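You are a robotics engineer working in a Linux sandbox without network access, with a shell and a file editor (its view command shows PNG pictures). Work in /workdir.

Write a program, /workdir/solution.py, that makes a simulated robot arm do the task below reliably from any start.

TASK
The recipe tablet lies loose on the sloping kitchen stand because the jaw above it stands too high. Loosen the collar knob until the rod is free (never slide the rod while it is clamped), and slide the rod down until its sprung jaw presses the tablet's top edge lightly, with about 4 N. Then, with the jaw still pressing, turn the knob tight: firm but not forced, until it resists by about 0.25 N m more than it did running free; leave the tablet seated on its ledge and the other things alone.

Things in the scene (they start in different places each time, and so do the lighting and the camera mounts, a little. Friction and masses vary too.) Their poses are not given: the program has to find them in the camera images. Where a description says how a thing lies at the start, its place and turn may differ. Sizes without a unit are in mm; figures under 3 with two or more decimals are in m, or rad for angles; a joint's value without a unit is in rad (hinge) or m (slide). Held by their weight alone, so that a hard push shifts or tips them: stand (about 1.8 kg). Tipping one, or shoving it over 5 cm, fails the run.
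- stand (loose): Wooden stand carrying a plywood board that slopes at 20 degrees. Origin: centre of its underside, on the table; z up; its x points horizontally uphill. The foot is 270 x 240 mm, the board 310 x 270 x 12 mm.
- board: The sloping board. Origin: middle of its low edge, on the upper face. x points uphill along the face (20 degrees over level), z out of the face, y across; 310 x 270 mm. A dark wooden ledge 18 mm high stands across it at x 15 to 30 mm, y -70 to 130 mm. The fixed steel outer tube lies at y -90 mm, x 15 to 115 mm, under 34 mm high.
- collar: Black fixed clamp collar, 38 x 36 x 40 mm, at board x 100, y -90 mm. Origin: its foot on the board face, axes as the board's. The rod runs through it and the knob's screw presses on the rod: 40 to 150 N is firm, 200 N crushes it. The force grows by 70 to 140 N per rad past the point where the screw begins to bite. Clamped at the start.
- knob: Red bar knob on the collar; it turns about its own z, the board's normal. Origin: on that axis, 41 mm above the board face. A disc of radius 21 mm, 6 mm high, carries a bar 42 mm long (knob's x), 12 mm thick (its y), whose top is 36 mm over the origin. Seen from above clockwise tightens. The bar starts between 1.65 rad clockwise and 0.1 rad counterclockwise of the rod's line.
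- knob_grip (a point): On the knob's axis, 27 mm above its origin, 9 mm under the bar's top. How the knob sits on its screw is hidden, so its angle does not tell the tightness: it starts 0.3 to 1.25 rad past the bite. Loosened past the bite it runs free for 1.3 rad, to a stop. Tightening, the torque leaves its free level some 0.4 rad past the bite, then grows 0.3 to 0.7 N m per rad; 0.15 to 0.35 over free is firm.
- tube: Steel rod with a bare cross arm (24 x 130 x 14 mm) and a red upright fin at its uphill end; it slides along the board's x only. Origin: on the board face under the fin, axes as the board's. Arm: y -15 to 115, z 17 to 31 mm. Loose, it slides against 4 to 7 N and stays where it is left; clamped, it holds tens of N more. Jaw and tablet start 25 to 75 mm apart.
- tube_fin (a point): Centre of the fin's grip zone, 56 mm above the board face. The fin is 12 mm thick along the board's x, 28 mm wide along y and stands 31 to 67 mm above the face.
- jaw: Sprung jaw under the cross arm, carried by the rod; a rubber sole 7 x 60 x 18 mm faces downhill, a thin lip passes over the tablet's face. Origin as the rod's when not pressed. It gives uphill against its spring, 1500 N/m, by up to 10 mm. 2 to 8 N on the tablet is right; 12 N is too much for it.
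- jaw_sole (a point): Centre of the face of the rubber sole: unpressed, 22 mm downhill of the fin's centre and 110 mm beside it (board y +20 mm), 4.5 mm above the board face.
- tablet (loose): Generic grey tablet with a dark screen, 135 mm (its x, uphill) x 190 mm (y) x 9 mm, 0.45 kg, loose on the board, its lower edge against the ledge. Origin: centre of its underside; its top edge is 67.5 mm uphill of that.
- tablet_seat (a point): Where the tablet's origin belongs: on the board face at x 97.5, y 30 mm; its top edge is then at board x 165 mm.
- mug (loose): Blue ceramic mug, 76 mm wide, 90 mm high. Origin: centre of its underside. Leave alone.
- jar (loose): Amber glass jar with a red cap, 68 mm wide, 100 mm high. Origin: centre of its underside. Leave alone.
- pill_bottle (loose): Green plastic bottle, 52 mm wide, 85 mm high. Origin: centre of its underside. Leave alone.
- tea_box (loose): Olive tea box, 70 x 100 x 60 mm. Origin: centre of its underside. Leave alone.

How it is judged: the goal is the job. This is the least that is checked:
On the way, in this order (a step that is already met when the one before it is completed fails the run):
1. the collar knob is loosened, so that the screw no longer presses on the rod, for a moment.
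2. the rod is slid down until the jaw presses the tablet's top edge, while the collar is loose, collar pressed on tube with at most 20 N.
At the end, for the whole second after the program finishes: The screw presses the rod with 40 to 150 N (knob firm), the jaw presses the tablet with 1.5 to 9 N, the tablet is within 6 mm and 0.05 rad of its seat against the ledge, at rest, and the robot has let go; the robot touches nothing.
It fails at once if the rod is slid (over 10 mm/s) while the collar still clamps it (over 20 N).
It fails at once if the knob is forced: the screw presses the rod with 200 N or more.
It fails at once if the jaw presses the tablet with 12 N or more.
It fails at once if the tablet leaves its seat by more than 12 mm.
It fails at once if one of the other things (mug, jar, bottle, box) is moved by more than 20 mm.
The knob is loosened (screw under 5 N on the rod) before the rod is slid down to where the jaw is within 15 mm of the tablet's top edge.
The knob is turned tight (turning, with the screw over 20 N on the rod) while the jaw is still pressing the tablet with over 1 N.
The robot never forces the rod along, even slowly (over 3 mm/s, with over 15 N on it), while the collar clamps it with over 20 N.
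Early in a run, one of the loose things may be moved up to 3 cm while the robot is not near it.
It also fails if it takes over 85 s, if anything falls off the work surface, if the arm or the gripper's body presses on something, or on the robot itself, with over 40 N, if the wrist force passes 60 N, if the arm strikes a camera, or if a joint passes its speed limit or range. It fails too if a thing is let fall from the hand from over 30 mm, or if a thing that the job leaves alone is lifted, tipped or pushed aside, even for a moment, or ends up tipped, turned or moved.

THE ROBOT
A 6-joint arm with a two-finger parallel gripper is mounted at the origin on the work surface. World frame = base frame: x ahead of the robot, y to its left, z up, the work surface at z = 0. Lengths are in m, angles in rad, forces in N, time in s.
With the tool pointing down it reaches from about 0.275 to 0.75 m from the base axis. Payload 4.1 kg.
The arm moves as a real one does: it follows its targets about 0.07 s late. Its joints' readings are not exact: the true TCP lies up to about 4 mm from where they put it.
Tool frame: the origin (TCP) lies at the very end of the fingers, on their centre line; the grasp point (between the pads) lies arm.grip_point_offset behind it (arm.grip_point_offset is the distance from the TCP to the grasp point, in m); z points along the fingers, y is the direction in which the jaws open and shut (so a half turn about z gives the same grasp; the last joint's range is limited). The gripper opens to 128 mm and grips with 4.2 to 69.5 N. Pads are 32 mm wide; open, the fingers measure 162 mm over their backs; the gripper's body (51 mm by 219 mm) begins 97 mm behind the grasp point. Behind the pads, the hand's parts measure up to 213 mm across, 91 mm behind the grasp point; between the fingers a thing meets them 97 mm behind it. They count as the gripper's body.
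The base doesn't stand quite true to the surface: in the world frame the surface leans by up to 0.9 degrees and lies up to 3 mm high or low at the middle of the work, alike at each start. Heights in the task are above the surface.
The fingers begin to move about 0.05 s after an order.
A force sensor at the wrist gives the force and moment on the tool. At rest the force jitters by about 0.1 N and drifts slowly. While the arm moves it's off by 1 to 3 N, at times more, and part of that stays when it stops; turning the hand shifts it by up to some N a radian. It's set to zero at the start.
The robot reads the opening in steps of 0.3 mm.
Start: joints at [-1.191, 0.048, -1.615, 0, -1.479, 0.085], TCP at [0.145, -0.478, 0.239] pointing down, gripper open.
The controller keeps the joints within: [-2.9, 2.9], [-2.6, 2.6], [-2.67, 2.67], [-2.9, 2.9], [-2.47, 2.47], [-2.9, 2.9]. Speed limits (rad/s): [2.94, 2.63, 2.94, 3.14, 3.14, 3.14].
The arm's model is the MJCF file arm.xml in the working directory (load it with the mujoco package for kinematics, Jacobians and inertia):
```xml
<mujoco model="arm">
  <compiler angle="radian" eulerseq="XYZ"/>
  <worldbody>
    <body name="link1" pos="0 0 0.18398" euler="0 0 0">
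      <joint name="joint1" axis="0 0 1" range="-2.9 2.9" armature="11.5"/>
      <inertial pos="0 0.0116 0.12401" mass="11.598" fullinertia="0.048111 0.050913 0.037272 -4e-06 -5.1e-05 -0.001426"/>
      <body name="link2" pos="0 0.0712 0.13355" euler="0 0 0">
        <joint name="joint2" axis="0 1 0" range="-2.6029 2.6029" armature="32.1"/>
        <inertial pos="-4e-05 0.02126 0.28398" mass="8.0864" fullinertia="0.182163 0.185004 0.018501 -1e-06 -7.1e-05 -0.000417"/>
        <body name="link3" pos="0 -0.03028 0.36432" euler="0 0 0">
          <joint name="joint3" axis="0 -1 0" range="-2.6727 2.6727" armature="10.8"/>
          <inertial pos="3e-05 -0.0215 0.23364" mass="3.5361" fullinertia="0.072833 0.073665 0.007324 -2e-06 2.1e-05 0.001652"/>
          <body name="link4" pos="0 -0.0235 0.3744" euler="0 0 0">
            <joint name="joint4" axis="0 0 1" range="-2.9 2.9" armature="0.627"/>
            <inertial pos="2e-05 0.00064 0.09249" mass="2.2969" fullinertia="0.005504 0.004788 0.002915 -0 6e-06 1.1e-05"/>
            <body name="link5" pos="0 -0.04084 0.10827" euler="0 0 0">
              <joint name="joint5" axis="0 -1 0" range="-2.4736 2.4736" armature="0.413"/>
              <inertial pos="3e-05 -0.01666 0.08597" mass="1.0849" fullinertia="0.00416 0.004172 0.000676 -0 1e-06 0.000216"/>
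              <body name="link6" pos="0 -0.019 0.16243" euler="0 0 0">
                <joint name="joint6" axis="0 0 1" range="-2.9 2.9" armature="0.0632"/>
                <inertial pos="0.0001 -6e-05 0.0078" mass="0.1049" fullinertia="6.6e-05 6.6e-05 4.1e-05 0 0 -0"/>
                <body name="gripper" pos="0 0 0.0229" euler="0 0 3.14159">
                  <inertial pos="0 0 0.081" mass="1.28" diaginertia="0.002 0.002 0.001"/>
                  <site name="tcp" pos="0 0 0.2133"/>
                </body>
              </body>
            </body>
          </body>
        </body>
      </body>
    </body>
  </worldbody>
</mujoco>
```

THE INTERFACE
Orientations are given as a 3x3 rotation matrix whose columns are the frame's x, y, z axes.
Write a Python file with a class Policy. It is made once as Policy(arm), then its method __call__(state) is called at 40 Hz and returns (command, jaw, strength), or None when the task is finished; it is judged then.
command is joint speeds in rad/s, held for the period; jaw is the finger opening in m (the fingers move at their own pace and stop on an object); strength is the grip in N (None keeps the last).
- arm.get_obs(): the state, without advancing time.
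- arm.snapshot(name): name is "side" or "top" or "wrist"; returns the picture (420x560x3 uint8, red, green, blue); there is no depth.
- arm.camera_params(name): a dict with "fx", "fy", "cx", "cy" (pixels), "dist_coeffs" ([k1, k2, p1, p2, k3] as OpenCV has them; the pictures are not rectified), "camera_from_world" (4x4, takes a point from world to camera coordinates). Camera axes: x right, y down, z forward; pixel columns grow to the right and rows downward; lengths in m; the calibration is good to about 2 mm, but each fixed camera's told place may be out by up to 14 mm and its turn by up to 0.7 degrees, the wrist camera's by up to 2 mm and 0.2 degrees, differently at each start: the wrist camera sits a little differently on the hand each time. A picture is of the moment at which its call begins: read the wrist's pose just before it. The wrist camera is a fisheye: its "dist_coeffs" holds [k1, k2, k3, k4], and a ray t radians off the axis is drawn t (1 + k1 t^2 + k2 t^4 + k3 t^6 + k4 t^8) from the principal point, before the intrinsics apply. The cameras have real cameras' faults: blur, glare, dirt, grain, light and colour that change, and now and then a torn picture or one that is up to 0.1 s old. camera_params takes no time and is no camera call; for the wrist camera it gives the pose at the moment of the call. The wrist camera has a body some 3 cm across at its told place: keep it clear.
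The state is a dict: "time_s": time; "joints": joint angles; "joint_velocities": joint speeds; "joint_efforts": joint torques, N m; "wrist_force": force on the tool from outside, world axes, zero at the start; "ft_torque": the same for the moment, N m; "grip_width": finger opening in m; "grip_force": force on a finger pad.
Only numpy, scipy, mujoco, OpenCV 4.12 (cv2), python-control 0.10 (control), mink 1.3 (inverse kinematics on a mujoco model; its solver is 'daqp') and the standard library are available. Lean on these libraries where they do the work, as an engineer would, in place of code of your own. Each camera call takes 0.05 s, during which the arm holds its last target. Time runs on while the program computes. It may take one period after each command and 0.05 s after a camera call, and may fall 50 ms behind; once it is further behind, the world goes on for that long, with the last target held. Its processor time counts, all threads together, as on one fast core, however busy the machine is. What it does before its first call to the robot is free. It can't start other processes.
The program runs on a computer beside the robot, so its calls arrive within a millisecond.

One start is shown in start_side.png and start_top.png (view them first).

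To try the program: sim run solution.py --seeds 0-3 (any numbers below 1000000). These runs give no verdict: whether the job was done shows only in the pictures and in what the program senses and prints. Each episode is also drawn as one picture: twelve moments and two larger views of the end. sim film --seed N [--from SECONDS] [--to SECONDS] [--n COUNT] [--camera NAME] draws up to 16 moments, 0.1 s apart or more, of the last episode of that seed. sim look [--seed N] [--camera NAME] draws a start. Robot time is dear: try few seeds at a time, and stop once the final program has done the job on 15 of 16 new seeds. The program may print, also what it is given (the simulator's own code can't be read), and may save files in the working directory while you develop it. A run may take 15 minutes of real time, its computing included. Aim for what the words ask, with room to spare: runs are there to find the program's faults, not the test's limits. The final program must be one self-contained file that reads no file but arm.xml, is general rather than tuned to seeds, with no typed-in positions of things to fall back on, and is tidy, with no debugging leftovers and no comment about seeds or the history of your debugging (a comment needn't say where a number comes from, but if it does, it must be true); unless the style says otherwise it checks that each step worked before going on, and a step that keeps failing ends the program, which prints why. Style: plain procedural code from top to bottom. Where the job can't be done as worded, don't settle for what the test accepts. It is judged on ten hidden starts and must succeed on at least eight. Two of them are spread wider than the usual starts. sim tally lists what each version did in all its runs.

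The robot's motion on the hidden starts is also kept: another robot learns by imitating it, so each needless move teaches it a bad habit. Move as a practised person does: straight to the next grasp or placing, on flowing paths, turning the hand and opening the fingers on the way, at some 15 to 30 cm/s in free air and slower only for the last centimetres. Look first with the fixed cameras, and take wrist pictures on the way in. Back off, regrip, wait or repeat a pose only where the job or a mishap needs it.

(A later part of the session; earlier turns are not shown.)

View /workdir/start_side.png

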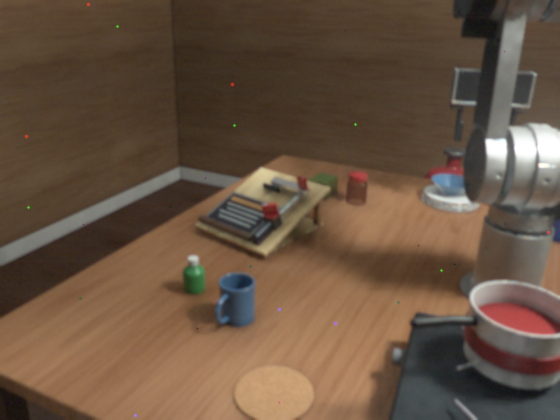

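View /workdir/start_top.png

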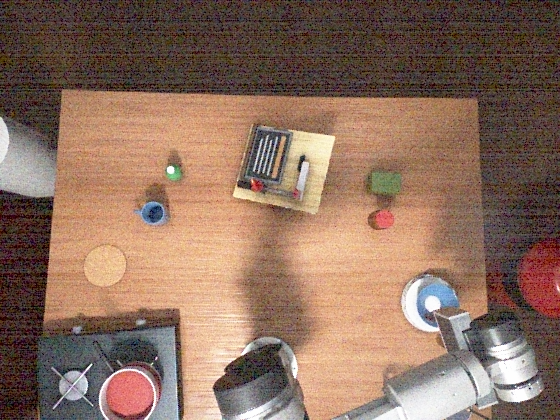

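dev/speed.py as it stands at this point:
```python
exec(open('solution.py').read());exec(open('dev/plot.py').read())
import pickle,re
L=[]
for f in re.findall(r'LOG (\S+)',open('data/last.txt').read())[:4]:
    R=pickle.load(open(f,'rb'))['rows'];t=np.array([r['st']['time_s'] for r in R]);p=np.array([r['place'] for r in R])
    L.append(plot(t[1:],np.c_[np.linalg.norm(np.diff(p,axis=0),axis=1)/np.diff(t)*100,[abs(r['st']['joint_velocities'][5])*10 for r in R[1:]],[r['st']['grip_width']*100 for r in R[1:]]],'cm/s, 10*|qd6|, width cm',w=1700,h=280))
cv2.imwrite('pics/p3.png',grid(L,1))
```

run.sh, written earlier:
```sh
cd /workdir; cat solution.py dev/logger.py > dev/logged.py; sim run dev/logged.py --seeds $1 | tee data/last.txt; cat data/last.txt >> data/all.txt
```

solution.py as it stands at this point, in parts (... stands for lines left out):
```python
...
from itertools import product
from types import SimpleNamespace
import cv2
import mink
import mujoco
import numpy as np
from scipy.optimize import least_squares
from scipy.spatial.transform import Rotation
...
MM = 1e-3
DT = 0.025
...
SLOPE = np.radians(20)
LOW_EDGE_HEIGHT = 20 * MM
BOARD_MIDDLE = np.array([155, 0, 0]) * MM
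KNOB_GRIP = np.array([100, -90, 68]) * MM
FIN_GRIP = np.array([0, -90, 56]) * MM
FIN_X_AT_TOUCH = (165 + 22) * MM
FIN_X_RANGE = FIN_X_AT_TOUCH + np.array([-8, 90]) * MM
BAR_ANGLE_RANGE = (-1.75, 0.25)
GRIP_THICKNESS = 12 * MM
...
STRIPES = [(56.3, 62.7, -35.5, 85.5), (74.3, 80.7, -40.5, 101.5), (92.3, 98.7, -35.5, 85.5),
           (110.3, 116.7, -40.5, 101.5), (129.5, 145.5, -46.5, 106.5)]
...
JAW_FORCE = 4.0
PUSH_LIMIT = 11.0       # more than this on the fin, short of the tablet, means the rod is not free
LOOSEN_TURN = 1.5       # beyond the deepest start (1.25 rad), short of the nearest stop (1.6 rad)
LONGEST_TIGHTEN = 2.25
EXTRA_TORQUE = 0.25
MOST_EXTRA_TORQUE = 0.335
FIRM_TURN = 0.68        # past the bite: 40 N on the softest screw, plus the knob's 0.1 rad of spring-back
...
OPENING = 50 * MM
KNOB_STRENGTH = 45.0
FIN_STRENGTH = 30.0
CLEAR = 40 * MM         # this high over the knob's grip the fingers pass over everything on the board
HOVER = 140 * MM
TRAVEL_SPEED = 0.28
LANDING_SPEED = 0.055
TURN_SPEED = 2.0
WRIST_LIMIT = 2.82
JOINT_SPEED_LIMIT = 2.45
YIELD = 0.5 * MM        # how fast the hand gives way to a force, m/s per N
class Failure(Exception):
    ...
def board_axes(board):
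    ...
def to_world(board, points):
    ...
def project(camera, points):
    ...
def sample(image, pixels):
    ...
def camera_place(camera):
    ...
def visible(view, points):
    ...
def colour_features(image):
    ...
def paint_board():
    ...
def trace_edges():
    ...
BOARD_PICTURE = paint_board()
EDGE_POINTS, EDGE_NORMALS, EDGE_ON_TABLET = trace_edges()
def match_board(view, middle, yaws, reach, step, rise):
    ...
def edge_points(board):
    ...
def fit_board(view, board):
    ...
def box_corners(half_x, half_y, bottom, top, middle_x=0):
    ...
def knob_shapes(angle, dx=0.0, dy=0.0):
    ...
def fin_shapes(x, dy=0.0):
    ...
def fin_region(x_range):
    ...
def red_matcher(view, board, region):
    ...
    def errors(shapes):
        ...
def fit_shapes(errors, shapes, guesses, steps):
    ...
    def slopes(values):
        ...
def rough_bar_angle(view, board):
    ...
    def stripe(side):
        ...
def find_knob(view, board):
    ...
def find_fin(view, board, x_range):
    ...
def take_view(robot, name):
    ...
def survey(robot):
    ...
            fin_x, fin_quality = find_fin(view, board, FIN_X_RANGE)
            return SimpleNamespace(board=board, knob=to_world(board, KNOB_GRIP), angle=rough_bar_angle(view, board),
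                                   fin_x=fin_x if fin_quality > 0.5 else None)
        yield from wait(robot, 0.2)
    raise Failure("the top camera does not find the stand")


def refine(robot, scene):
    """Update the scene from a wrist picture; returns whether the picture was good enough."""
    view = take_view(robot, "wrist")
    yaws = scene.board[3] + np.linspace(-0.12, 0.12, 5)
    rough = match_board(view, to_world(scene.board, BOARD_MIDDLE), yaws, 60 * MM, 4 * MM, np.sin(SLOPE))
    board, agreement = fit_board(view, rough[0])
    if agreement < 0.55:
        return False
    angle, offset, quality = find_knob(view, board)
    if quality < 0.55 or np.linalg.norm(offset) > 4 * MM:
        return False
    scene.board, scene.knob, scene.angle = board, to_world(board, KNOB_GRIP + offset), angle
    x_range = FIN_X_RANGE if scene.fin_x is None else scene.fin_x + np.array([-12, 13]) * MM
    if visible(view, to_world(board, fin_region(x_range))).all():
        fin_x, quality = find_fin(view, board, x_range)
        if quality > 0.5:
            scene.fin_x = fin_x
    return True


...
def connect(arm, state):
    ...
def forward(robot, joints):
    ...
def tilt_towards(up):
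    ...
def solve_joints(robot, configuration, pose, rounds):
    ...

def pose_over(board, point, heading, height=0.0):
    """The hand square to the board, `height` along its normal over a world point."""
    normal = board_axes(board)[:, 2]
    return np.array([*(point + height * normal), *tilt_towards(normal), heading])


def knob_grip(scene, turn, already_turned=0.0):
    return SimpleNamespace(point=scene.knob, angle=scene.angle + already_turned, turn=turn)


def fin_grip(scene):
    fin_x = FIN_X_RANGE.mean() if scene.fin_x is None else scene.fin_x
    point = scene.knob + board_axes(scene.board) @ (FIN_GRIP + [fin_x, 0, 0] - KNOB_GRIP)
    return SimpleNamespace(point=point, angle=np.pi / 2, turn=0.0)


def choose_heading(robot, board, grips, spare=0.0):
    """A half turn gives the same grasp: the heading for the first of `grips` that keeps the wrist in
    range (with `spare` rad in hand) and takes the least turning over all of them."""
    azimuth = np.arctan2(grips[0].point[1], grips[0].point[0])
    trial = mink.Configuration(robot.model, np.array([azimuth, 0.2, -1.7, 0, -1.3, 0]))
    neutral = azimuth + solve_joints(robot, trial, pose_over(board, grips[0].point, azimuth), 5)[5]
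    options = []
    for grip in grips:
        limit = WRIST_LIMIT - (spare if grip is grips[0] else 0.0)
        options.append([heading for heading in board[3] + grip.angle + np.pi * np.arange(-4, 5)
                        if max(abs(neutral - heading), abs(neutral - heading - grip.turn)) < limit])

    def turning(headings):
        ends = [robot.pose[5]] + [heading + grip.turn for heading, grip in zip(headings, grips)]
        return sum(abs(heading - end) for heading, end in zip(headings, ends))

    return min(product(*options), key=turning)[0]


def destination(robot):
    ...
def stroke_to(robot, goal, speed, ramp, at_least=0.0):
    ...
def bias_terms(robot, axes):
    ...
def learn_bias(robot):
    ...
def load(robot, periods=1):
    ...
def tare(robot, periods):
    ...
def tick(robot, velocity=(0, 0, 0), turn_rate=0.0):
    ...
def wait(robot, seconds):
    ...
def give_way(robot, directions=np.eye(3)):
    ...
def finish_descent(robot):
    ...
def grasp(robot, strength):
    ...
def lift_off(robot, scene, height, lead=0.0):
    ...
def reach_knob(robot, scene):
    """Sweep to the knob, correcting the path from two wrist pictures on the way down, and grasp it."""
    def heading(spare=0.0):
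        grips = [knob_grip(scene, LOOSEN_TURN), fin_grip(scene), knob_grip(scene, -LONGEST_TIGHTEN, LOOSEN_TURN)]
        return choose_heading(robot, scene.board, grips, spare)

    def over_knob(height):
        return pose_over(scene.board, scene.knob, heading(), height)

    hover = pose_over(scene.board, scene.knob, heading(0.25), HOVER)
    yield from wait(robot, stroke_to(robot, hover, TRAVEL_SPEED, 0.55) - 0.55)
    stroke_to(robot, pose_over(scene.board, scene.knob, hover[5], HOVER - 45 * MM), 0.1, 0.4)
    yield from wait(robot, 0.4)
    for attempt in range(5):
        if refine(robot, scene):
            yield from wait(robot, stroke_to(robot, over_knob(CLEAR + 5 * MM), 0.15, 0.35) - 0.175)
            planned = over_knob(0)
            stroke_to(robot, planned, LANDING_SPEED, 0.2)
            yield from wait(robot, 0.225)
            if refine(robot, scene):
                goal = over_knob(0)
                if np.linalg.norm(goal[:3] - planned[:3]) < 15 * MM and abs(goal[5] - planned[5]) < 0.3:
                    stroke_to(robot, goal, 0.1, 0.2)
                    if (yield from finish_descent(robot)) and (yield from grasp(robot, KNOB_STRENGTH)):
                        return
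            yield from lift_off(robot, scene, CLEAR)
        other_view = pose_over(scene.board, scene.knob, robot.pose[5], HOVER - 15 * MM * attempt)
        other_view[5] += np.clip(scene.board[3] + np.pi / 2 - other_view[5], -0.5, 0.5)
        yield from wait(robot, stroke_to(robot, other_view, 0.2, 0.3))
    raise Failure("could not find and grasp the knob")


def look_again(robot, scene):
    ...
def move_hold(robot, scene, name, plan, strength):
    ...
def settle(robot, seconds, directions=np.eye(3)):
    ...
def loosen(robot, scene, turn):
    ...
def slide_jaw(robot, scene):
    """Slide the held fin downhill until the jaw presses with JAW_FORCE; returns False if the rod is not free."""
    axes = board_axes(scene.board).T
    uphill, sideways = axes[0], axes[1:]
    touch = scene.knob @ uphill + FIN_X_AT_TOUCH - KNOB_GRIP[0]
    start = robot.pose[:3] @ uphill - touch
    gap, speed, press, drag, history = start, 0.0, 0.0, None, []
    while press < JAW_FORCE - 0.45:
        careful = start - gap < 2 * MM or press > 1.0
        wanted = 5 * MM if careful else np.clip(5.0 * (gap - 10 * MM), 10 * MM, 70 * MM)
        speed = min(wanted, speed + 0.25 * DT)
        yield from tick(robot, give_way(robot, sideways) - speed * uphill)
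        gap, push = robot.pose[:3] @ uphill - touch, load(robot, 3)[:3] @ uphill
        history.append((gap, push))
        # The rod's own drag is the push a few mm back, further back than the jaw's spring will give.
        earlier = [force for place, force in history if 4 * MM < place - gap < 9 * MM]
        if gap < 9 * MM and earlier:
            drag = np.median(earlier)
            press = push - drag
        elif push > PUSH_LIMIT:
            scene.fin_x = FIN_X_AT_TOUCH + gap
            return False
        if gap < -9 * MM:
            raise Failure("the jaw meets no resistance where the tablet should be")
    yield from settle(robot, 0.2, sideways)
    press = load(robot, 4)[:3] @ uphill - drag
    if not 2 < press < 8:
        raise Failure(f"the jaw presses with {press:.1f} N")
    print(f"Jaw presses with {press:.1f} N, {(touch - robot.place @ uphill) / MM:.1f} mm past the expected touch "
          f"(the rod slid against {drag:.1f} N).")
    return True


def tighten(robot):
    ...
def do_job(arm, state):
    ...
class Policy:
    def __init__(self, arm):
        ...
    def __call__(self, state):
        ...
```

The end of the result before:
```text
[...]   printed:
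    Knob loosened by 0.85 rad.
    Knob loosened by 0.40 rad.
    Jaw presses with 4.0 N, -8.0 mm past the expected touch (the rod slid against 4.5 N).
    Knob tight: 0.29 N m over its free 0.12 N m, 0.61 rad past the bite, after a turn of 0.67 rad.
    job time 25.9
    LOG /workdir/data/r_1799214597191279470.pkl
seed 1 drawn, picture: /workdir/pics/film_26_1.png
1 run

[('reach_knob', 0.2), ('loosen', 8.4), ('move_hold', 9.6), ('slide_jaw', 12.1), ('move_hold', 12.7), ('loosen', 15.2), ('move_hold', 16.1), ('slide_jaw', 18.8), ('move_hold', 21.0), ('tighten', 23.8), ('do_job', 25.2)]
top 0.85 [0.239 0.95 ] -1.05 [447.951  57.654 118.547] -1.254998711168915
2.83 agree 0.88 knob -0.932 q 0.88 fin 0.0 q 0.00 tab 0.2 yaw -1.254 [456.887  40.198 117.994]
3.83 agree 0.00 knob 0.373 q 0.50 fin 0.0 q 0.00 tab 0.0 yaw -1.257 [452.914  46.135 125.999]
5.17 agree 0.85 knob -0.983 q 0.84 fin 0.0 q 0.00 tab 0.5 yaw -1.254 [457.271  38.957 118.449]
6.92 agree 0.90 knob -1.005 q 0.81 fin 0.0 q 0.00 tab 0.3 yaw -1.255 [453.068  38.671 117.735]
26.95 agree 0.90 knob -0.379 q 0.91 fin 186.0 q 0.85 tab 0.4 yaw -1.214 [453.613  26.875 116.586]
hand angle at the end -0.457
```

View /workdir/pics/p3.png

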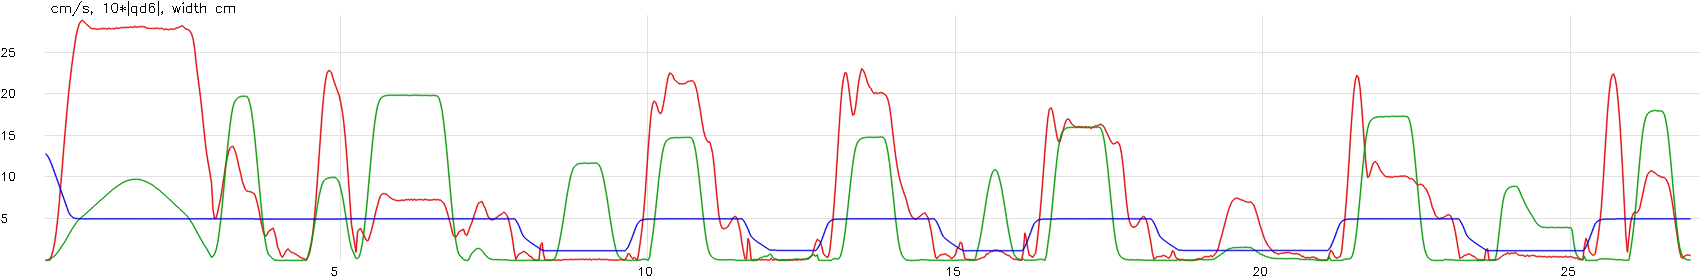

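```bash
cd /workdir; python3 - <<'E'
s=open('solution.py').read()
def r(a,b):
    global s
    assert a in s,a
    s=s.replace(a,b)
r('''def refine(robot, scene):
    """Update the scene from a wrist picture; returns whether the picture was good enough."""''','''def refine(robot, scene, close=False):
    """Update the scene from a wrist picture; returns whether the picture was good enough.

    From close by the hand may hide most of the board; the knob alone will then do."""''')
r('''    if agreement < 0.55:
        return False
    angle''','''    if agreement < 0.55:
        if not close:
            return False
        board = scene.board
    angle''')
r("np.linalg.norm(offset) > 4 * MM","np.linalg.norm(offset) > 5 * MM")
r('''            if refine(robot, scene):
                goal''','''            if refine(robot, scene, close=True):
                goal''')
r('''def knob_grip(scene, turn, already_turned=0.0):
    return SimpleNamespace(point=scene.knob, angle=scene.angle + already_turned, turn=turn)''','''def knob_grip(scene, turn, already_turned=0.0):
    """A grip: where, the pads' angle on the board, and how far the hand will turn while it holds."""
    return SimpleNamespace(point=scene.knob, angle=scene.angle + already_turned, turn=turn)''')
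r('''def choose_heading(robot, board, grips, spare=0.0):
    """A half turn gives the same grasp: the heading for the first of `grips` that keeps the wrist in
    range (with `spare` rad in hand) and takes the least turning over all of them."""''','''def choose_heading(robot, board, grips, spare=0.0, looking=False):
    """A half turn gives the same grasp: the heading for the first of `grips` that keeps the wrist in
    range (with `spare` rad in hand) and takes the least turning over all of them.

    When `looking`, a heading that turns the wrist camera away from the board is the last resort."""''')
r('''        return sum(abs(heading - end) for heading, end in zip(headings, ends))
''','''        blind = looking and np.sin(headings[0] - board[3]) < (-0.3 if spare else -0.55)
        return blind, sum(abs(heading - end) for heading, end in zip(headings, ends))
''')
r("blind = looking and np.sin(headings[0] - board[3]) < (-0.3 if spare else -0.55)","blind = looking and np.sin(headings[0] - board[3]) < spare - 0.55")
r("choose_heading(robot, scene.board, grips, spare)","choose_heading(robot, scene.board, grips, spare, looking=True)")
r("scene.fin_x = FIN_X_AT_TOUCH + gap\n","scene.fin_x = None  # the push may have shifted the stand, so look before the next grasp\n")
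open('solution.py','w').write(s)
E
cat solution.py dev/logger.py > dev/inject.py; cat >> dev/inject.py <<'E'
_ch=choose_heading
def choose_heading(robot,board,grips,spare=0.0,looking=False):
    h=_ch(robot,board,grips,spare,looking)
    if looking: h=board[3]+(grips[0].angle+np.pi/2)%np.pi-np.pi/2
    return h
E
sim run dev/inject.py --seeds 4 | tee data/last.txt; python3 dev/post.py;  bash dev/run.sh 9-11; python3 dev/post.py; python3 dev/speed.py
```

View /workdir/pics/p3.png

```text
seed 4: ran (21.6 s, 0.1 s of it while the program computed)
  peaks (forces smoothed over 0.04 s; joint_speed as a share of its limit): {'wrist_N': 9.23, 'joint_speed': 0.62}
  printed:
    Knob loosened by 1.50 rad.
    Jaw presses with 4.2 N, 3.1 mm past the expected touch (the rod slid against 4.8 N).
    Knob tight: 0.33 N m over its free 0.04 N m, 0.62 rad past the bite, after a turn of 1.38 rad.
    job time 19.0
    LOG /workdir/data/r_1799214645060098640.pkl
seed 4 drawn, picture: /workdir/pics/film_27_4.png
1 run

[('reach_knob', 0.2), ('loosen', 5.4), ('move_hold', 7.1), ('slide_jaw', 9.6), ('move_hold', 13.0), ('tighten', 16.1), ('do_job', 18.3)]
top 0.85 [0.253 0.947] -0.4 [465.75  111.952 114.327] -1.8711461485788274
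3.12 agree 0.92 knob -0.410 q 0.95 fin 0.0 q 0.00 tab 0.3 yaw -1.861 [471.865 105.771 118.209]
3.92 agree 0.93 knob -0.412 q 0.89 fin 0.0 q 0.00 tab 0.5 yaw -1.861 [471.908 105.869 117.886]
20.15 agree 0.91 knob -0.182 q 0.92 fin 185.1 q 0.81 tab 0.6 yaw -1.861 [472.326 106.526 115.996]
hand angle at the end -0.316
seed 9: ran (20.9 s, 0.1 s of it while the program computed)
  peaks (forces smoothed over 0.04 s; joint_speed as a share of its limit): {'wrist_N': 9.32, 'joint_speed': 0.59}
  printed:
    Knob loosened by 1.50 rad.
    Jaw presses with 4.0 N, 3.7 mm past the expected touch (the rod slid against 5.0 N).
    Knob tight: 0.33 N m over its free 0.04 N m, 0.64 rad past the bite, after a turn of 1.28 rad.
    job time 18.5
    LOG /workdir/data/r_1799214661057934768.pkl
seed 10: ran (20.68 s, 0.11 s of it while the program computed)
  peaks (forces smoothed over 0.04 s; joint_speed as a share of its limit): {'wrist_N': 8.58, 'joint_speed': 0.64}
  printed:
    Knob loosened by 1.50 rad.
    Jaw presses with 3.8 N, 3.0 mm past the expected touch (the rod slid against 4.8 N).
    Knob tight: 0.33 N m over its free 0.03 N m, 0.67 rad past the bite, after a turn of 1.77 rad.
    job time 18.1
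    LOG /workdir/data/r_1799214661402986562.pkl
seed 11: ran (21.13 s, 0.11 s of it while the program computed)
  peaks (forces smoothed over 0.04 s; joint_speed as a share of its limit): {'wrist_N': 9.17, 'joint_speed': 0.67}
  printed:
    Knob loosened by 1.50 rad.
    Jaw presses with 4.2 N, 4.2 mm past the expected touch (the rod slid against 5.0 N).
    Knob tight: 0.29 N m over its free 0.05 N m, 0.68 rad past the bite, after a turn of 1.49 rad.
    job time 18.8
    LOG /workdir/data/r_1799214661530279822.pkl
seed 9 drawn, picture: /workdir/pics/film_30_9.png
seed 10 drawn, picture: /workdir/pics/film_30_10.png
seed 11 drawn, picture: /workdir/pics/film_30_11.png
3 run

[('reach_knob', 0.2), ('loosen', 5.3), ('move_hold', 7.0), ('slide_jaw', 9.9), ('move_hold', 12.8), ('tighten', 15.7), ('do_job', 17.8)]
top 0.75 [0.214 0.711] -1.0 [573.999  -4.315 128.771] -1.3778486977942115
2.95 agree 0.92 knob -0.842 q 0.78 fin 0.0 q 0.00 tab 0.4 yaw -1.373 [562.659 -12.134 118.184]
3.83 agree 0.92 knob -0.839 q 0.77 fin 0.0 q 0.00 tab 0.3 yaw -1.375 [562.517 -12.082 118.396]
19.45 agree 0.94 knob -0.535 q 0.70 fin 185.1 q 0.81 tab 0.8 yaw -1.374 [562.958 -11.194 117.759]
hand angle at the end -0.647

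[('reach_knob', 0.2), ('loosen', 5.6), ('move_hold', 7.3), ('slide_jaw', 9.7), ('move_hold', 12.7), ('tighten', 14.8), ('do_job', 17.4)]
top 0.79 [0.231 0.953] -0.2 [486.128 156.168 120.59 ] -1.817243068374399
3.31 agree 0.89 knob -0.076 q 0.94 fin 0.0 q 0.00 tab 0.1 yaw -1.815 [488.102 148.375 117.447]
4.13 agree 0.96 knob -0.078 q 0.90 fin 0.0 q 0.00 tab -0.2 yaw -1.813 [488.723 148.257 117.228]
19.23 agree 0.88 knob -0.225 q 0.92 fin 185.6 q 0.83 tab 0.1 yaw -1.817 [489.87  150.924 115.783]
hand angle at the end -0.378

[('reach_knob', 0.2), ('loosen', 5.9), ('move_hold', 7.6), ('slide_jaw', 10.0), ('move_hold', 13.6), ('tighten', 15.8), ('do_job', 18.1)]
top 0.68 [0.256 0.911] -0.75 [492.937 223.399 123.501] -1.8895941707301231
3.53 agree 0.91 knob -0.765 q 0.92 fin 0.0 q 0.00 tab 0.5 yaw -1.901 [509.715 221.44  118.526]
4.38 agree 0.92 knob -0.759 q 0.78 fin 0.0 q 0.00 tab 0.5 yaw -1.901 [508.548 221.611 117.732]
19.68 agree 0.91 knob -0.659 q 0.95 fin 185.0 q 0.79 tab 0.0 yaw -1.901 [509.199 222.657 116.768]
hand angle at the end -0.767
```

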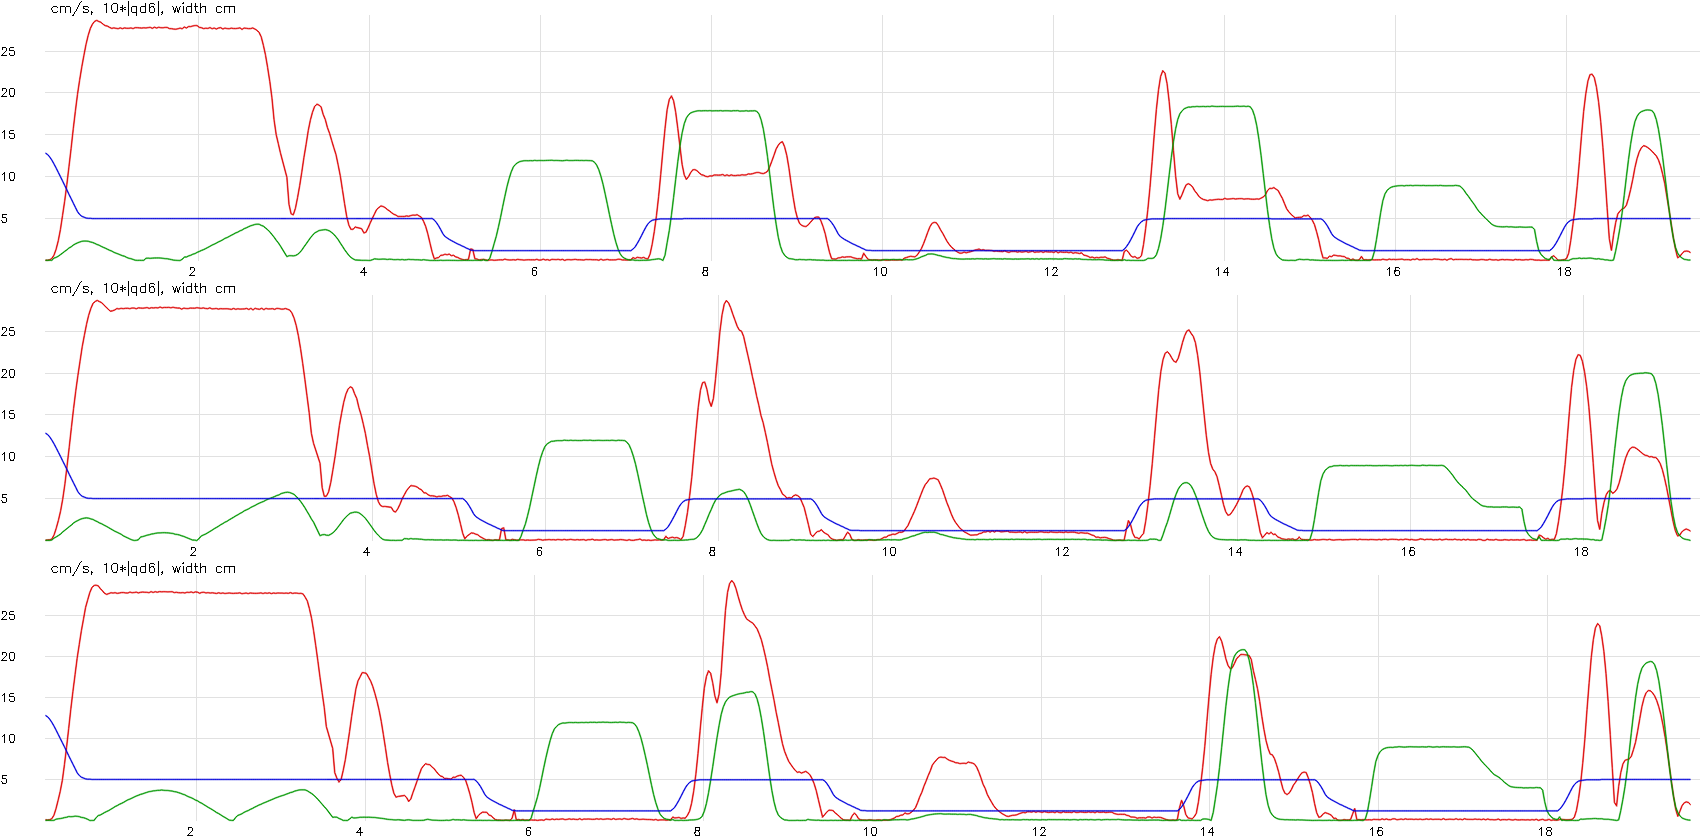

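```bash
cd /workdir; cat > dev/arm.py <<'E'
exec(open('solution.py').read())
import pickle,re
for f in re.findall(r'LOG (\S+)',open('data/all.txt').read())[-11:]:
    d=pickle.load(open(f,'rb'));b0=d['scene'].board;v=d['views'][-3][1]
    b=fit_board(v,match_board(v,to_world(b0,BOARD_MIDDLE),b0[3]+np.linspace(-.12,.12,5),.06,4*MM,np.sin(SLOPE))[0])[0]
    def edge(x0,z,ys):
        xs=x0+np.arange(-5,5,.1);G=np.stack(np.broadcast_arrays(xs[None],ys[:,None],z),-1)/1e3
        p=sample(v.image.astype(np.float32),project(v.camera,to_world(b,G))).mean(0);g=np.linalg.norm(p[10:]-p[:-10],axis=1);return xs[5:-5][g.argmax()]
    a=edge(196,31,np.arange(-60,-15.));t=edge(165,9,np.arange(65,115.));print('arm far edge %.1f tablet edge %.1f -> compression %.1f mm'%(a,t,t+22+12-a))
E
python3 dev/arm.py; sed -i 's/if quality < 0.55 or/if quality < 0.5 or/' solution.py; sim run solution.py --seeds 100-107
```

```text
arm far edge 197.1 tablet edge 164.8 -> compression 1.7 mm
arm far edge 196.1 tablet edge 165.3 -> compression 3.2 mm
arm far edge 194.9 tablet edge 163.8 -> compression 2.9 mm
arm far edge 195.1 tablet edge 165.6 -> compression 4.5 mm
arm far edge 196.7 tablet edge 165.1 -> compression 2.4 mm
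arm far edge 196.2 tablet edge 162.5 -> compression 0.3 mm
arm far edge 195.2 tablet edge 165.4 -> compression 4.2 mm
arm far edge 195.7 tablet edge 164.3 -> compression 2.6 mm
arm far edge 195.4 tablet edge 169.4 -> compression 8.0 mm
arm far edge 195.5 tablet edge 164.8 -> compression 3.3 mm
arm far edge 195.4 tablet edge 165.2 -> compression 3.8 mm
seed 100: ran (19.24 s, 0.12 s of it while the program computed)
  peaks (forces smoothed over 0.04 s; joint_speed as a share of its limit): {'wrist_N': 8.98, 'joint_speed': 0.69}
  printed:
    Knob loosened by 1.50 rad.
    Jaw presses with 4.2 N, 4.1 mm past the expected touch (the rod slid against 4.8 N).
    Knob tight: 0.32 N m over its free 0.05 N m, 0.67 rad past the bite, after a turn of 1.08 rad.
seed 101: ran (20.37 s, 0.09 s of it while the program computed)
  peaks (forces smoothed over 0.04 s; joint_speed as a share of its limit): {'wrist_N': 9.52, 'joint_speed': 0.6}
  printed:
    Knob loosened by 1.50 rad.
    Jaw presses with 3.9 N, 4.6 mm past the expected touch (the rod slid against 4.9 N).
    Knob tight: 0.32 N m over its free 0.05 N m, 0.63 rad past the bite, after a turn of 1.09 rad.
seed 102: ran (19.85 s, 0.1 s of it while the program computed)
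  peaks (forces smoothed over 0.04 s; joint_speed as a share of its limit): {'wrist_N': 8.95, 'joint_speed': 0.74}
  printed:
    Knob loosened by 1.50 rad.
    Jaw presses with 4.0 N, 2.8 mm past the expected touch (the rod slid against 4.9 N).
    Knob tight: 0.33 N m over its free 0.04 N m, 0.62 rad past the bite, after a turn of 1.11 rad.
seed 103: ran (20.14 s, 0.09 s of it while the program computed)
  peaks (forces smoothed over 0.04 s; joint_speed as a share of its limit): {'wrist_N': 9.98, 'joint_speed': 0.57}
  printed:
    Knob loosened by 1.50 rad.
    Jaw presses with 4.1 N, 4.7 mm past the expected touch (the rod slid against 4.9 N).
    Knob tight: 0.32 N m over its free 0.06 N m, 0.69 rad past the bite, after a turn of 1.32 rad.
seed 104: ran (19.91 s, 0.08 s of it while the program computed)
  peaks (forces smoothed over 0.04 s; joint_speed as a share of its limit): {'wrist_N': 9.12, 'joint_speed': 0.68}
  printed:
    Knob loosened by 1.50 rad.
    Jaw presses with 4.2 N, 3.8 mm past the expected touch (the rod slid against 4.8 N).
    Knob tight: 0.31 N m over its free 0.05 N m, 0.68 rad past the bite, after a turn of 1.69 rad.
seed 105: ran (19.38 s, 0.08 s of it while the program computed)
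  peaks (forces smoothed over 0.04 s; joint_speed as a share of its limit): {'wrist_N': 9.1, 'joint_speed': 0.71}
  printed:
    Knob loosened by 1.50 rad.
    Jaw presses with 3.9 N, 2.6 mm past the expected touch (the rod slid against 4.8 N).
    Knob tight: 0.34 N m over its free 0.05 N m, 0.68 rad past the bite, after a turn of 1.20 rad.
seed 106: ran (19.4 s, 0.1 s of it while the program computed)
  peaks (forces smoothed over 0.04 s; joint_speed as a share of its limit): {'wrist_N': 9.03, 'joint_speed': 0.58}
  printed:
    Knob loosened by 1.50 rad.
    Jaw presses with 4.1 N, 3.4 mm past the expected touch (the rod slid against 4.9 N).
    Knob tight: 0.32 N m over its free 0.04 N m, 0.67 rad past the bite, after a turn of 0.99 rad.
seed 107: ran (18.98 s, 0.11 s of it while the program computed)
  peaks (forces smoothed over 0.04 s; joint_speed as a share of its limit): {'wrist_N': 8.95, 'joint_speed': 0.73}
  printed:
    Knob loosened by 1.50 rad.
    Jaw presses with 4.1 N, 3.5 mm past the expected touch (the rod slid against 4.8 N).
    Knob tight: 0.34 N m over its free 0.05 N m, 0.66 rad past the bite, after a turn of 1.66 rad.
seed 100 drawn, picture: /workdir/pics/film_38_100.png
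seed 101 drawn, picture: /workdir/pics/film_38_101.png
seed 102 drawn, picture: /workdir/pics/film_38_102.png
seed 103 drawn, picture: /workdir/pics/film_38_103.png
seed 104 drawn, picture: /workdir/pics/film_38_104.png
seed 105 drawn, picture: /workdir/pics/film_38_105.png
seed 106 drawn, picture: /workdir/pics/film_38_106.png
seed 107 drawn, picture: /workdir/pics/film_38_107.png
8 run
```

```bash
cd /workdir; sim run solution.py --seeds 108-115 | grep -v drawn; python3 - <<'E'
import cv2,glob,numpy as np
L=[]
for s in range(100,116):
    im=cv2.imread(sorted(glob.glob('pics/film_*_%d.png'%s))[-1])
    a=cv2.resize(im[830:990,200:420],(440,320),interpolation=cv2.INTER_CUBIC)
    b=np.hstack([im[70:190,40:260],im[520:640,940:1160]]);c=np.vstack([a,b]);cv2.putText(c,str(s),(5,20),0,.7,(255,255,255),2);L.append(c)
cv2.imwrite('pics/ends.png',np.vstack([np.hstack(L[i:i+4]) for i in range(0,16,4)]))
E
sim tally | tail -20; awk 'length>120' solution.py; sed -n 1,65p solution.py
```

View /workdir/pics/ends.png

```text
seed 108: ran (19.32 s, 0.09 s of it while the program computed)
  peaks (forces smoothed over 0.04 s; joint_speed as a share of its limit): {'wrist_N': 9.57, 'joint_speed': 0.68}
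  printed:
    Knob loosened by 1.50 rad.
    Jaw presses with 4.2 N, 4.3 mm past the expected touch (the rod slid against 4.9 N).
    Knob tight: 0.33 N m over its free 0.05 N m, 0.66 rad past the bite, after a turn of 1.45 rad.
seed 109: ran (19.25 s, 0.1 s of it while the program computed)
  peaks (forces smoothed over 0.04 s; joint_speed as a share of its limit): {'wrist_N': 16.41, 'joint_speed': 0.38}
  printed:
    Knob loosened by 1.50 rad.
    Jaw presses with 4.0 N, 3.1 mm past the expected touch (the rod slid against 4.8 N).
    Knob tight: 0.33 N m over its free 0.04 N m, 0.65 rad past the bite, after a turn of 1.83 rad.
seed 110: ran (19.02 s, 0.1 s of it while the program computed)
  peaks (forces smoothed over 0.04 s; joint_speed as a share of its limit): {'wrist_N': 8.92, 'joint_speed': 0.68}
  printed:
    Knob loosened by 1.50 rad.
    Jaw presses with 4.0 N, 4.4 mm past the expected touch (the rod slid against 4.9 N).
    Knob tight: 0.32 N m over its free 0.05 N m, 0.68 rad past the bite, after a turn of 1.34 rad.
seed 111: ran (19.45 s, 0.1 s of it while the program computed)
  peaks (forces smoothed over 0.04 s; joint_speed as a share of its limit): {'wrist_N': 9.11, 'joint_speed': 0.58}
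  printed:
    Knob loosened by 1.50 rad.
    Jaw presses with 3.9 N, 3.9 mm past the expected touch (the rod slid against 5.0 N).
    Knob tight: 0.32 N m over its free 0.05 N m, 0.69 rad past the bite, after a turn of 1.12 rad.
seed 112: ran (19.28 s, 0.11 s of it while the program computed)
  peaks (forces smoothed over 0.04 s; joint_speed as a share of its limit): {'wrist_N': 9.66, 'joint_speed': 0.7}
  printed:
    Knob loosened by 1.50 rad.
    Jaw presses with 4.3 N, 2.3 mm past the expected touch (the rod slid against 4.9 N).
    Knob tight: 0.33 N m over its free 0.04 N m, 0.61 rad past the bite, after a turn of 1.53 rad.
seed 113: ran (19.0 s, 0.1 s of it while the program computed)
  peaks (forces smoothed over 0.04 s; joint_speed as a share of its limit): {'wrist_N': 8.67, 'joint_speed': 0.69}
  printed:
    Knob loosened by 1.50 rad.
    Jaw presses with 4.0 N, 2.1 mm past the expected touch (the rod slid against 4.7 N).
    Knob tight: 0.34 N m over its free 0.05 N m, 0.68 rad past the bite, after a turn of 1.63 rad.
seed 114: ran (19.15 s, 0.1 s of it while the program computed)
  peaks (forces smoothed over 0.04 s; joint_speed as a share of its limit): {'wrist_N': 9.36, 'joint_speed': 0.55}
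  printed:
    Knob loosened by 1.50 rad.
    Jaw presses with 4.2 N, 4.3 mm past the expected touch (the rod slid against 5.1 N).
    Knob tight: 0.32 N m over its free 0.04 N m, 0.68 rad past the bite, after a turn of 1.02 rad.
seed 115: ran (19.45 s, 0.1 s of it while the program computed)
  peaks (forces smoothed over 0.04 s; joint_speed as a share of its limit): {'wrist_N': 9.84, 'joint_speed': 0.56}
  printed:
    Knob loosened by 1.50 rad.
    Jaw presses with 4.2 N, 3.0 mm past the expected touch (the rod slid against 4.9 N).
    Knob tight: 0.32 N m over its free 0.04 N m, 0.65 rad past the bite, after a turn of 1.31 rad.
8 run
version 1, dev/probe0.py: 8 runs, on seeds 0-7; peak wrist force 0 N, highest fall 0 mm, largest shift of a thing to be left alone 0 mm
version 2, dev/probe1.py: 4 runs, on seeds 0-3; peak wrist force 5 N, highest fall 0 mm, largest shift of a thing to be left alone 0 mm
version 3, dev/logged.py: 2 runs, on seeds 0-1; peak wrist force 10 N, highest fall 0 mm, largest shift of a thing to be left alone 0 mm
version 4, dev/probe2.py: 1 runs, on seeds 0; peak wrist force 10 N, highest fall 0 mm, largest shift of a thing to be left alone 0 mm
version 5, dev/logged.py: 4 runs, on seeds 1-4; peak wrist force 9 N, highest fall 0 mm, largest shift of a thing to be left alone 0 mm
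version 6, dev/logged.py: 4 runs, on seeds 5-8; peak wrist force 10 N, highest fall 0 mm, largest shift of a thing to be left alone 0 mm
version 7, dev/inject.py: 1 runs, on seeds 1; peak wrist force 70 N, highest fall 0 mm, largest shift of a thing to be left alone 0 mm
version 8, dev/inject.py: 1 runs, on seeds 1; peak wrist force 78 N, highest fall 0 mm, largest shift of a thing to be left alone 0 mm
version 9, dev/inject.py: 1 runs, on seeds 1; peak wrist force 17 N, highest fall 0 mm, largest shift of a thing to be left alone 0 mm
version 10, dev/inject.py: 1 runs, on seeds 4; peak wrist force 9 N, highest fall 0 mm, largest shift of a thing to be left alone 0 mm
version 11, dev/logged.py: 3 runs, on seeds 9-11; peak wrist force 9 N, highest fall 0 mm, largest shift of a thing to be left alone 0 mm
version 12, solution.py as it stands: 16 runs, on seeds 100-115; peak wrist force 16 N, highest fall 0 mm, largest shift of a thing to be left alone 0 mm
"""Clamp the recipe tablet: loosen the knob, slide the jaw onto the tablet, tighten the knob.

The top camera finds the stand, the wrist camera refines it on the way in, and the wrist
force sensor decides when the jaw presses and when the knob is firm. The steps are
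generators that yield one command per control period; do_job() lists them in order.
"""
from itertools import product
from types import SimpleNamespace

import cv2
import mink
import mujoco
import numpy as np
from scipy.optimize import least_squares
from scipy.spatial.transform import Rotation

cv2.setNumThreads(1)

MM = 1e-3
DT = 0.025

# The stand's shape, in the board's frame (x uphill, z out of the face).
SLOPE = np.radians(20)
LOW_EDGE_HEIGHT = 20 * MM
BOARD_MIDDLE = np.array([155, 0, 0]) * MM
KNOB_GRIP = np.array([100, -90, 68]) * MM
FIN_GRIP = np.array([0, -90, 56]) * MM
FIN_X_AT_TOUCH = (165 + 22) * MM
FIN_X_RANGE = FIN_X_AT_TOUCH + np.array([-8, 90]) * MM
BAR_ANGLE_RANGE = (-1.75, 0.25)
GRIP_THICKNESS = 12 * MM
# The bright stripes on the tablet's screen: x from, x to, y from, y to (mm).
STRIPES = [(56.3, 62.7, -35.5, 85.5), (74.3, 80.7, -40.5, 101.5), (92.3, 98.7, -35.5, 85.5),
           (110.3, 116.7, -40.5, 101.5), (129.5, 145.5, -46.5, 106.5)]

# The job.
JAW_FORCE = 4.0
PUSH_LIMIT = 11.0       # more than this on the fin, short of the tablet, means the rod is not free
LOOSEN_TURN = 1.5       # beyond the deepest start (1.25 rad), short of the nearest stop (1.6 rad)
LONGEST_TIGHTEN = 2.25
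EXTRA_TORQUE = 0.25
MOST_EXTRA_TORQUE = 0.335
FIRM_TURN = 0.68        # past the bite: 40 N on the softest screw, plus the knob's 0.1 rad of spring-back

# The motion.
OPENING = 50 * MM
KNOB_STRENGTH = 45.0
FIN_STRENGTH = 30.0
CLEAR = 40 * MM         # this high over the knob's grip the fingers pass over everything on the board
HOVER = 140 * MM
TRAVEL_SPEED = 0.28
LANDING_SPEED = 0.055
TURN_SPEED = 2.0
WRIST_LIMIT = 2.82
JOINT_SPEED_LIMIT = 2.45
YIELD = 0.5 * MM        # how fast the hand gives way to a force, m/s per N


class Failure(Exception):
    """A step that did not work; the message says why."""


# ---------------------------------------------------------------- vision
# A board pose is (x, y, z, yaw, pitch error, roll error, tablet's sideways shift).
```

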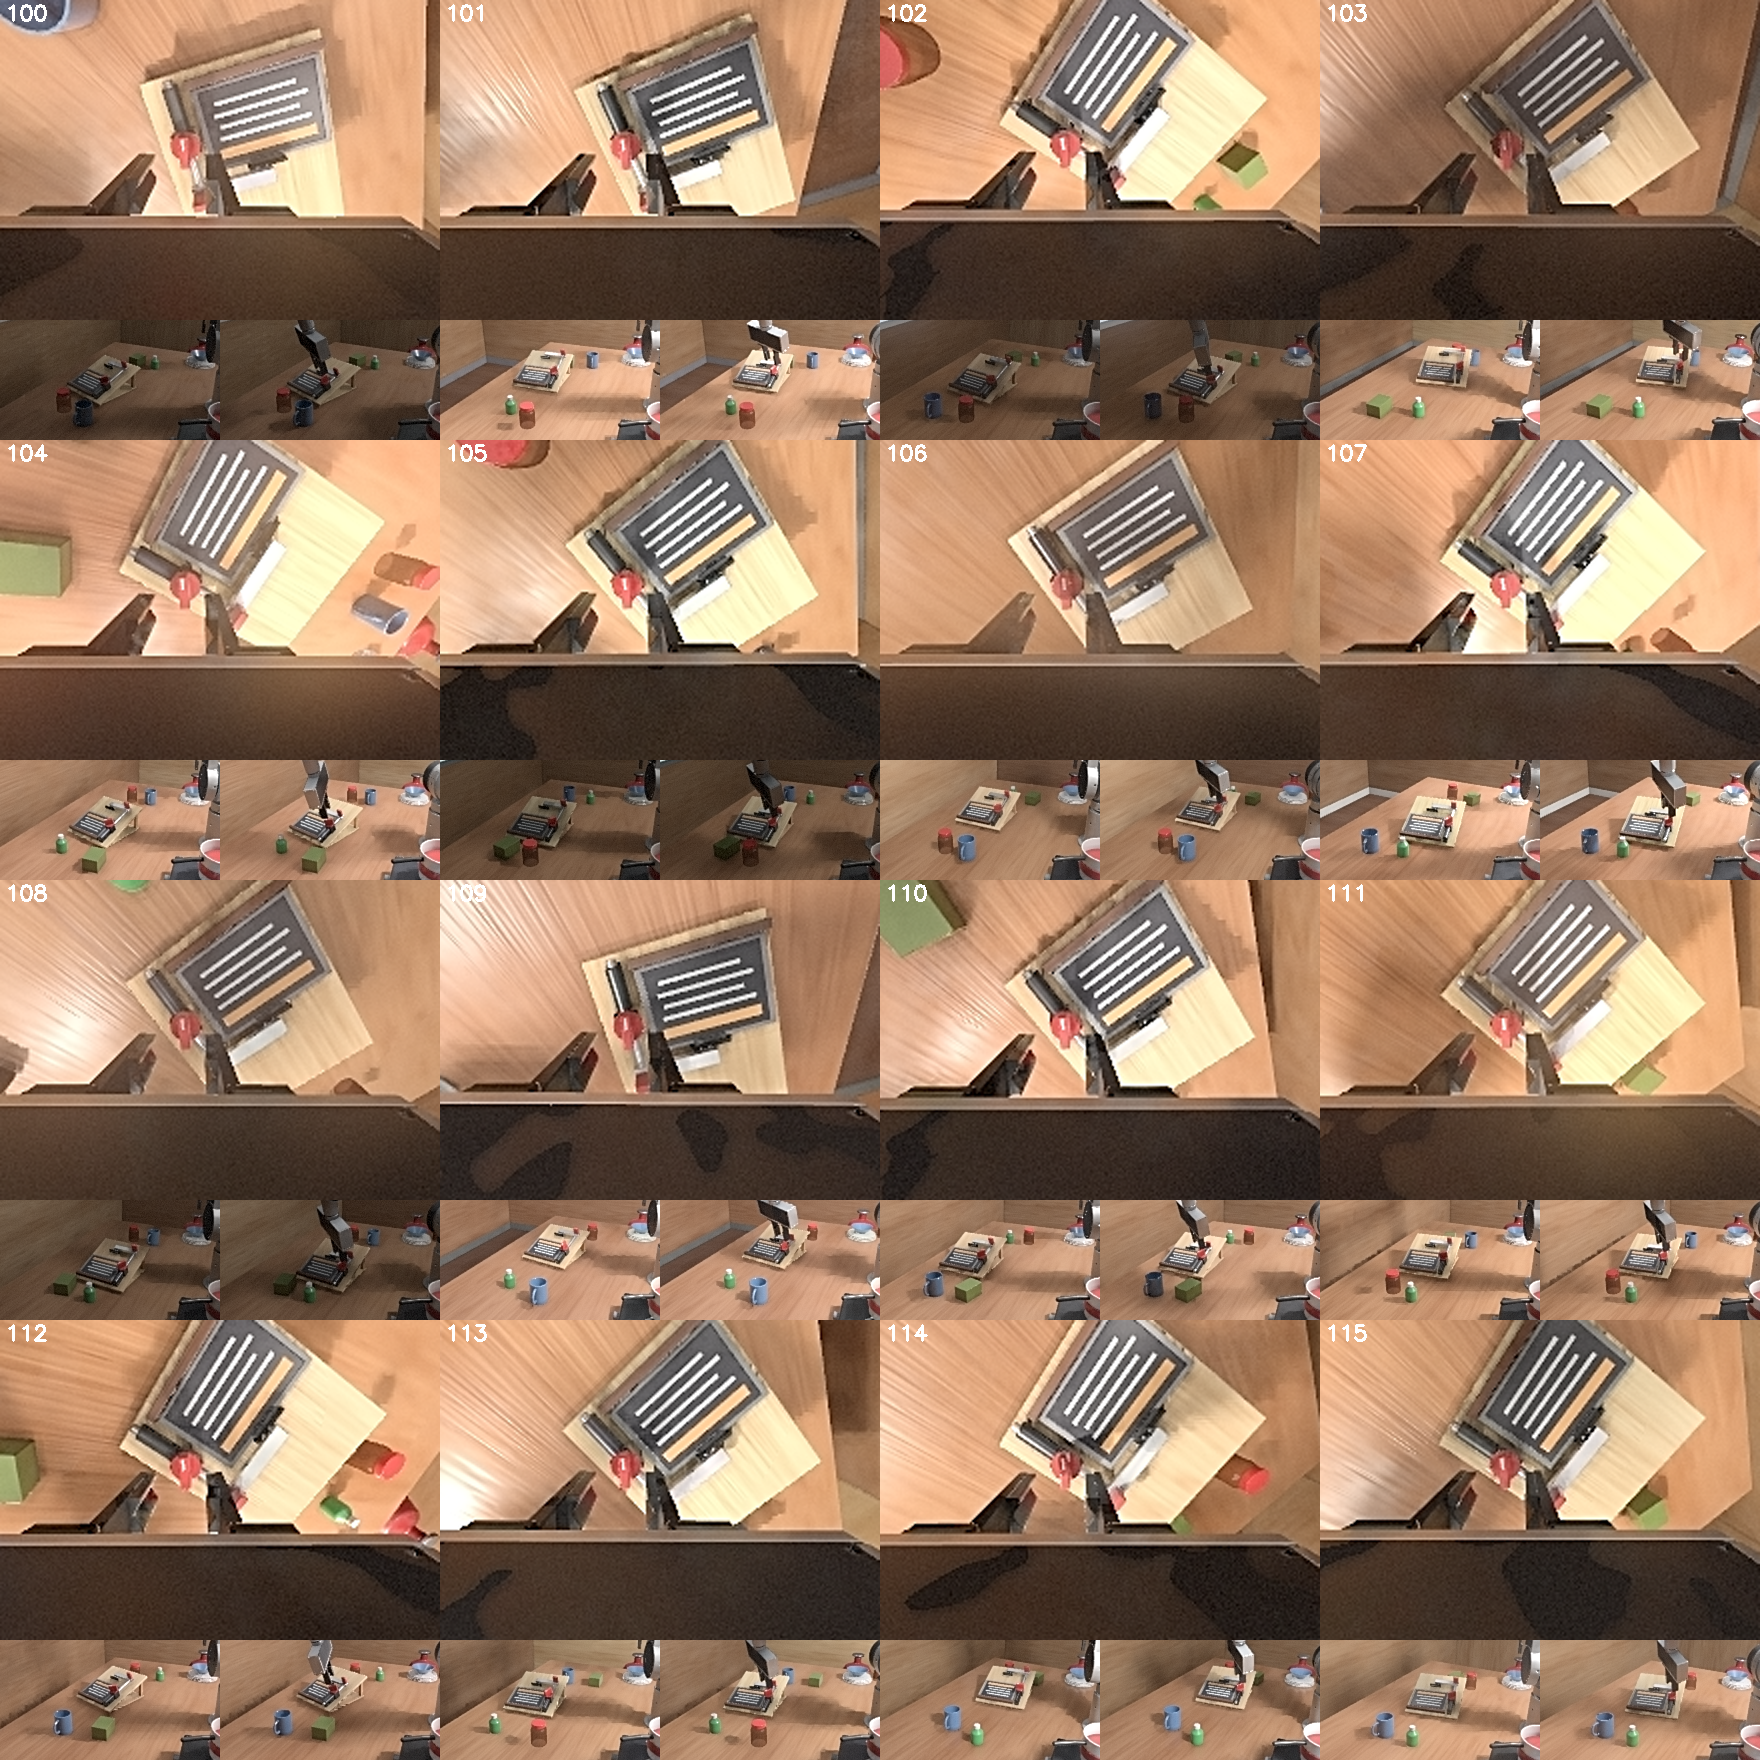

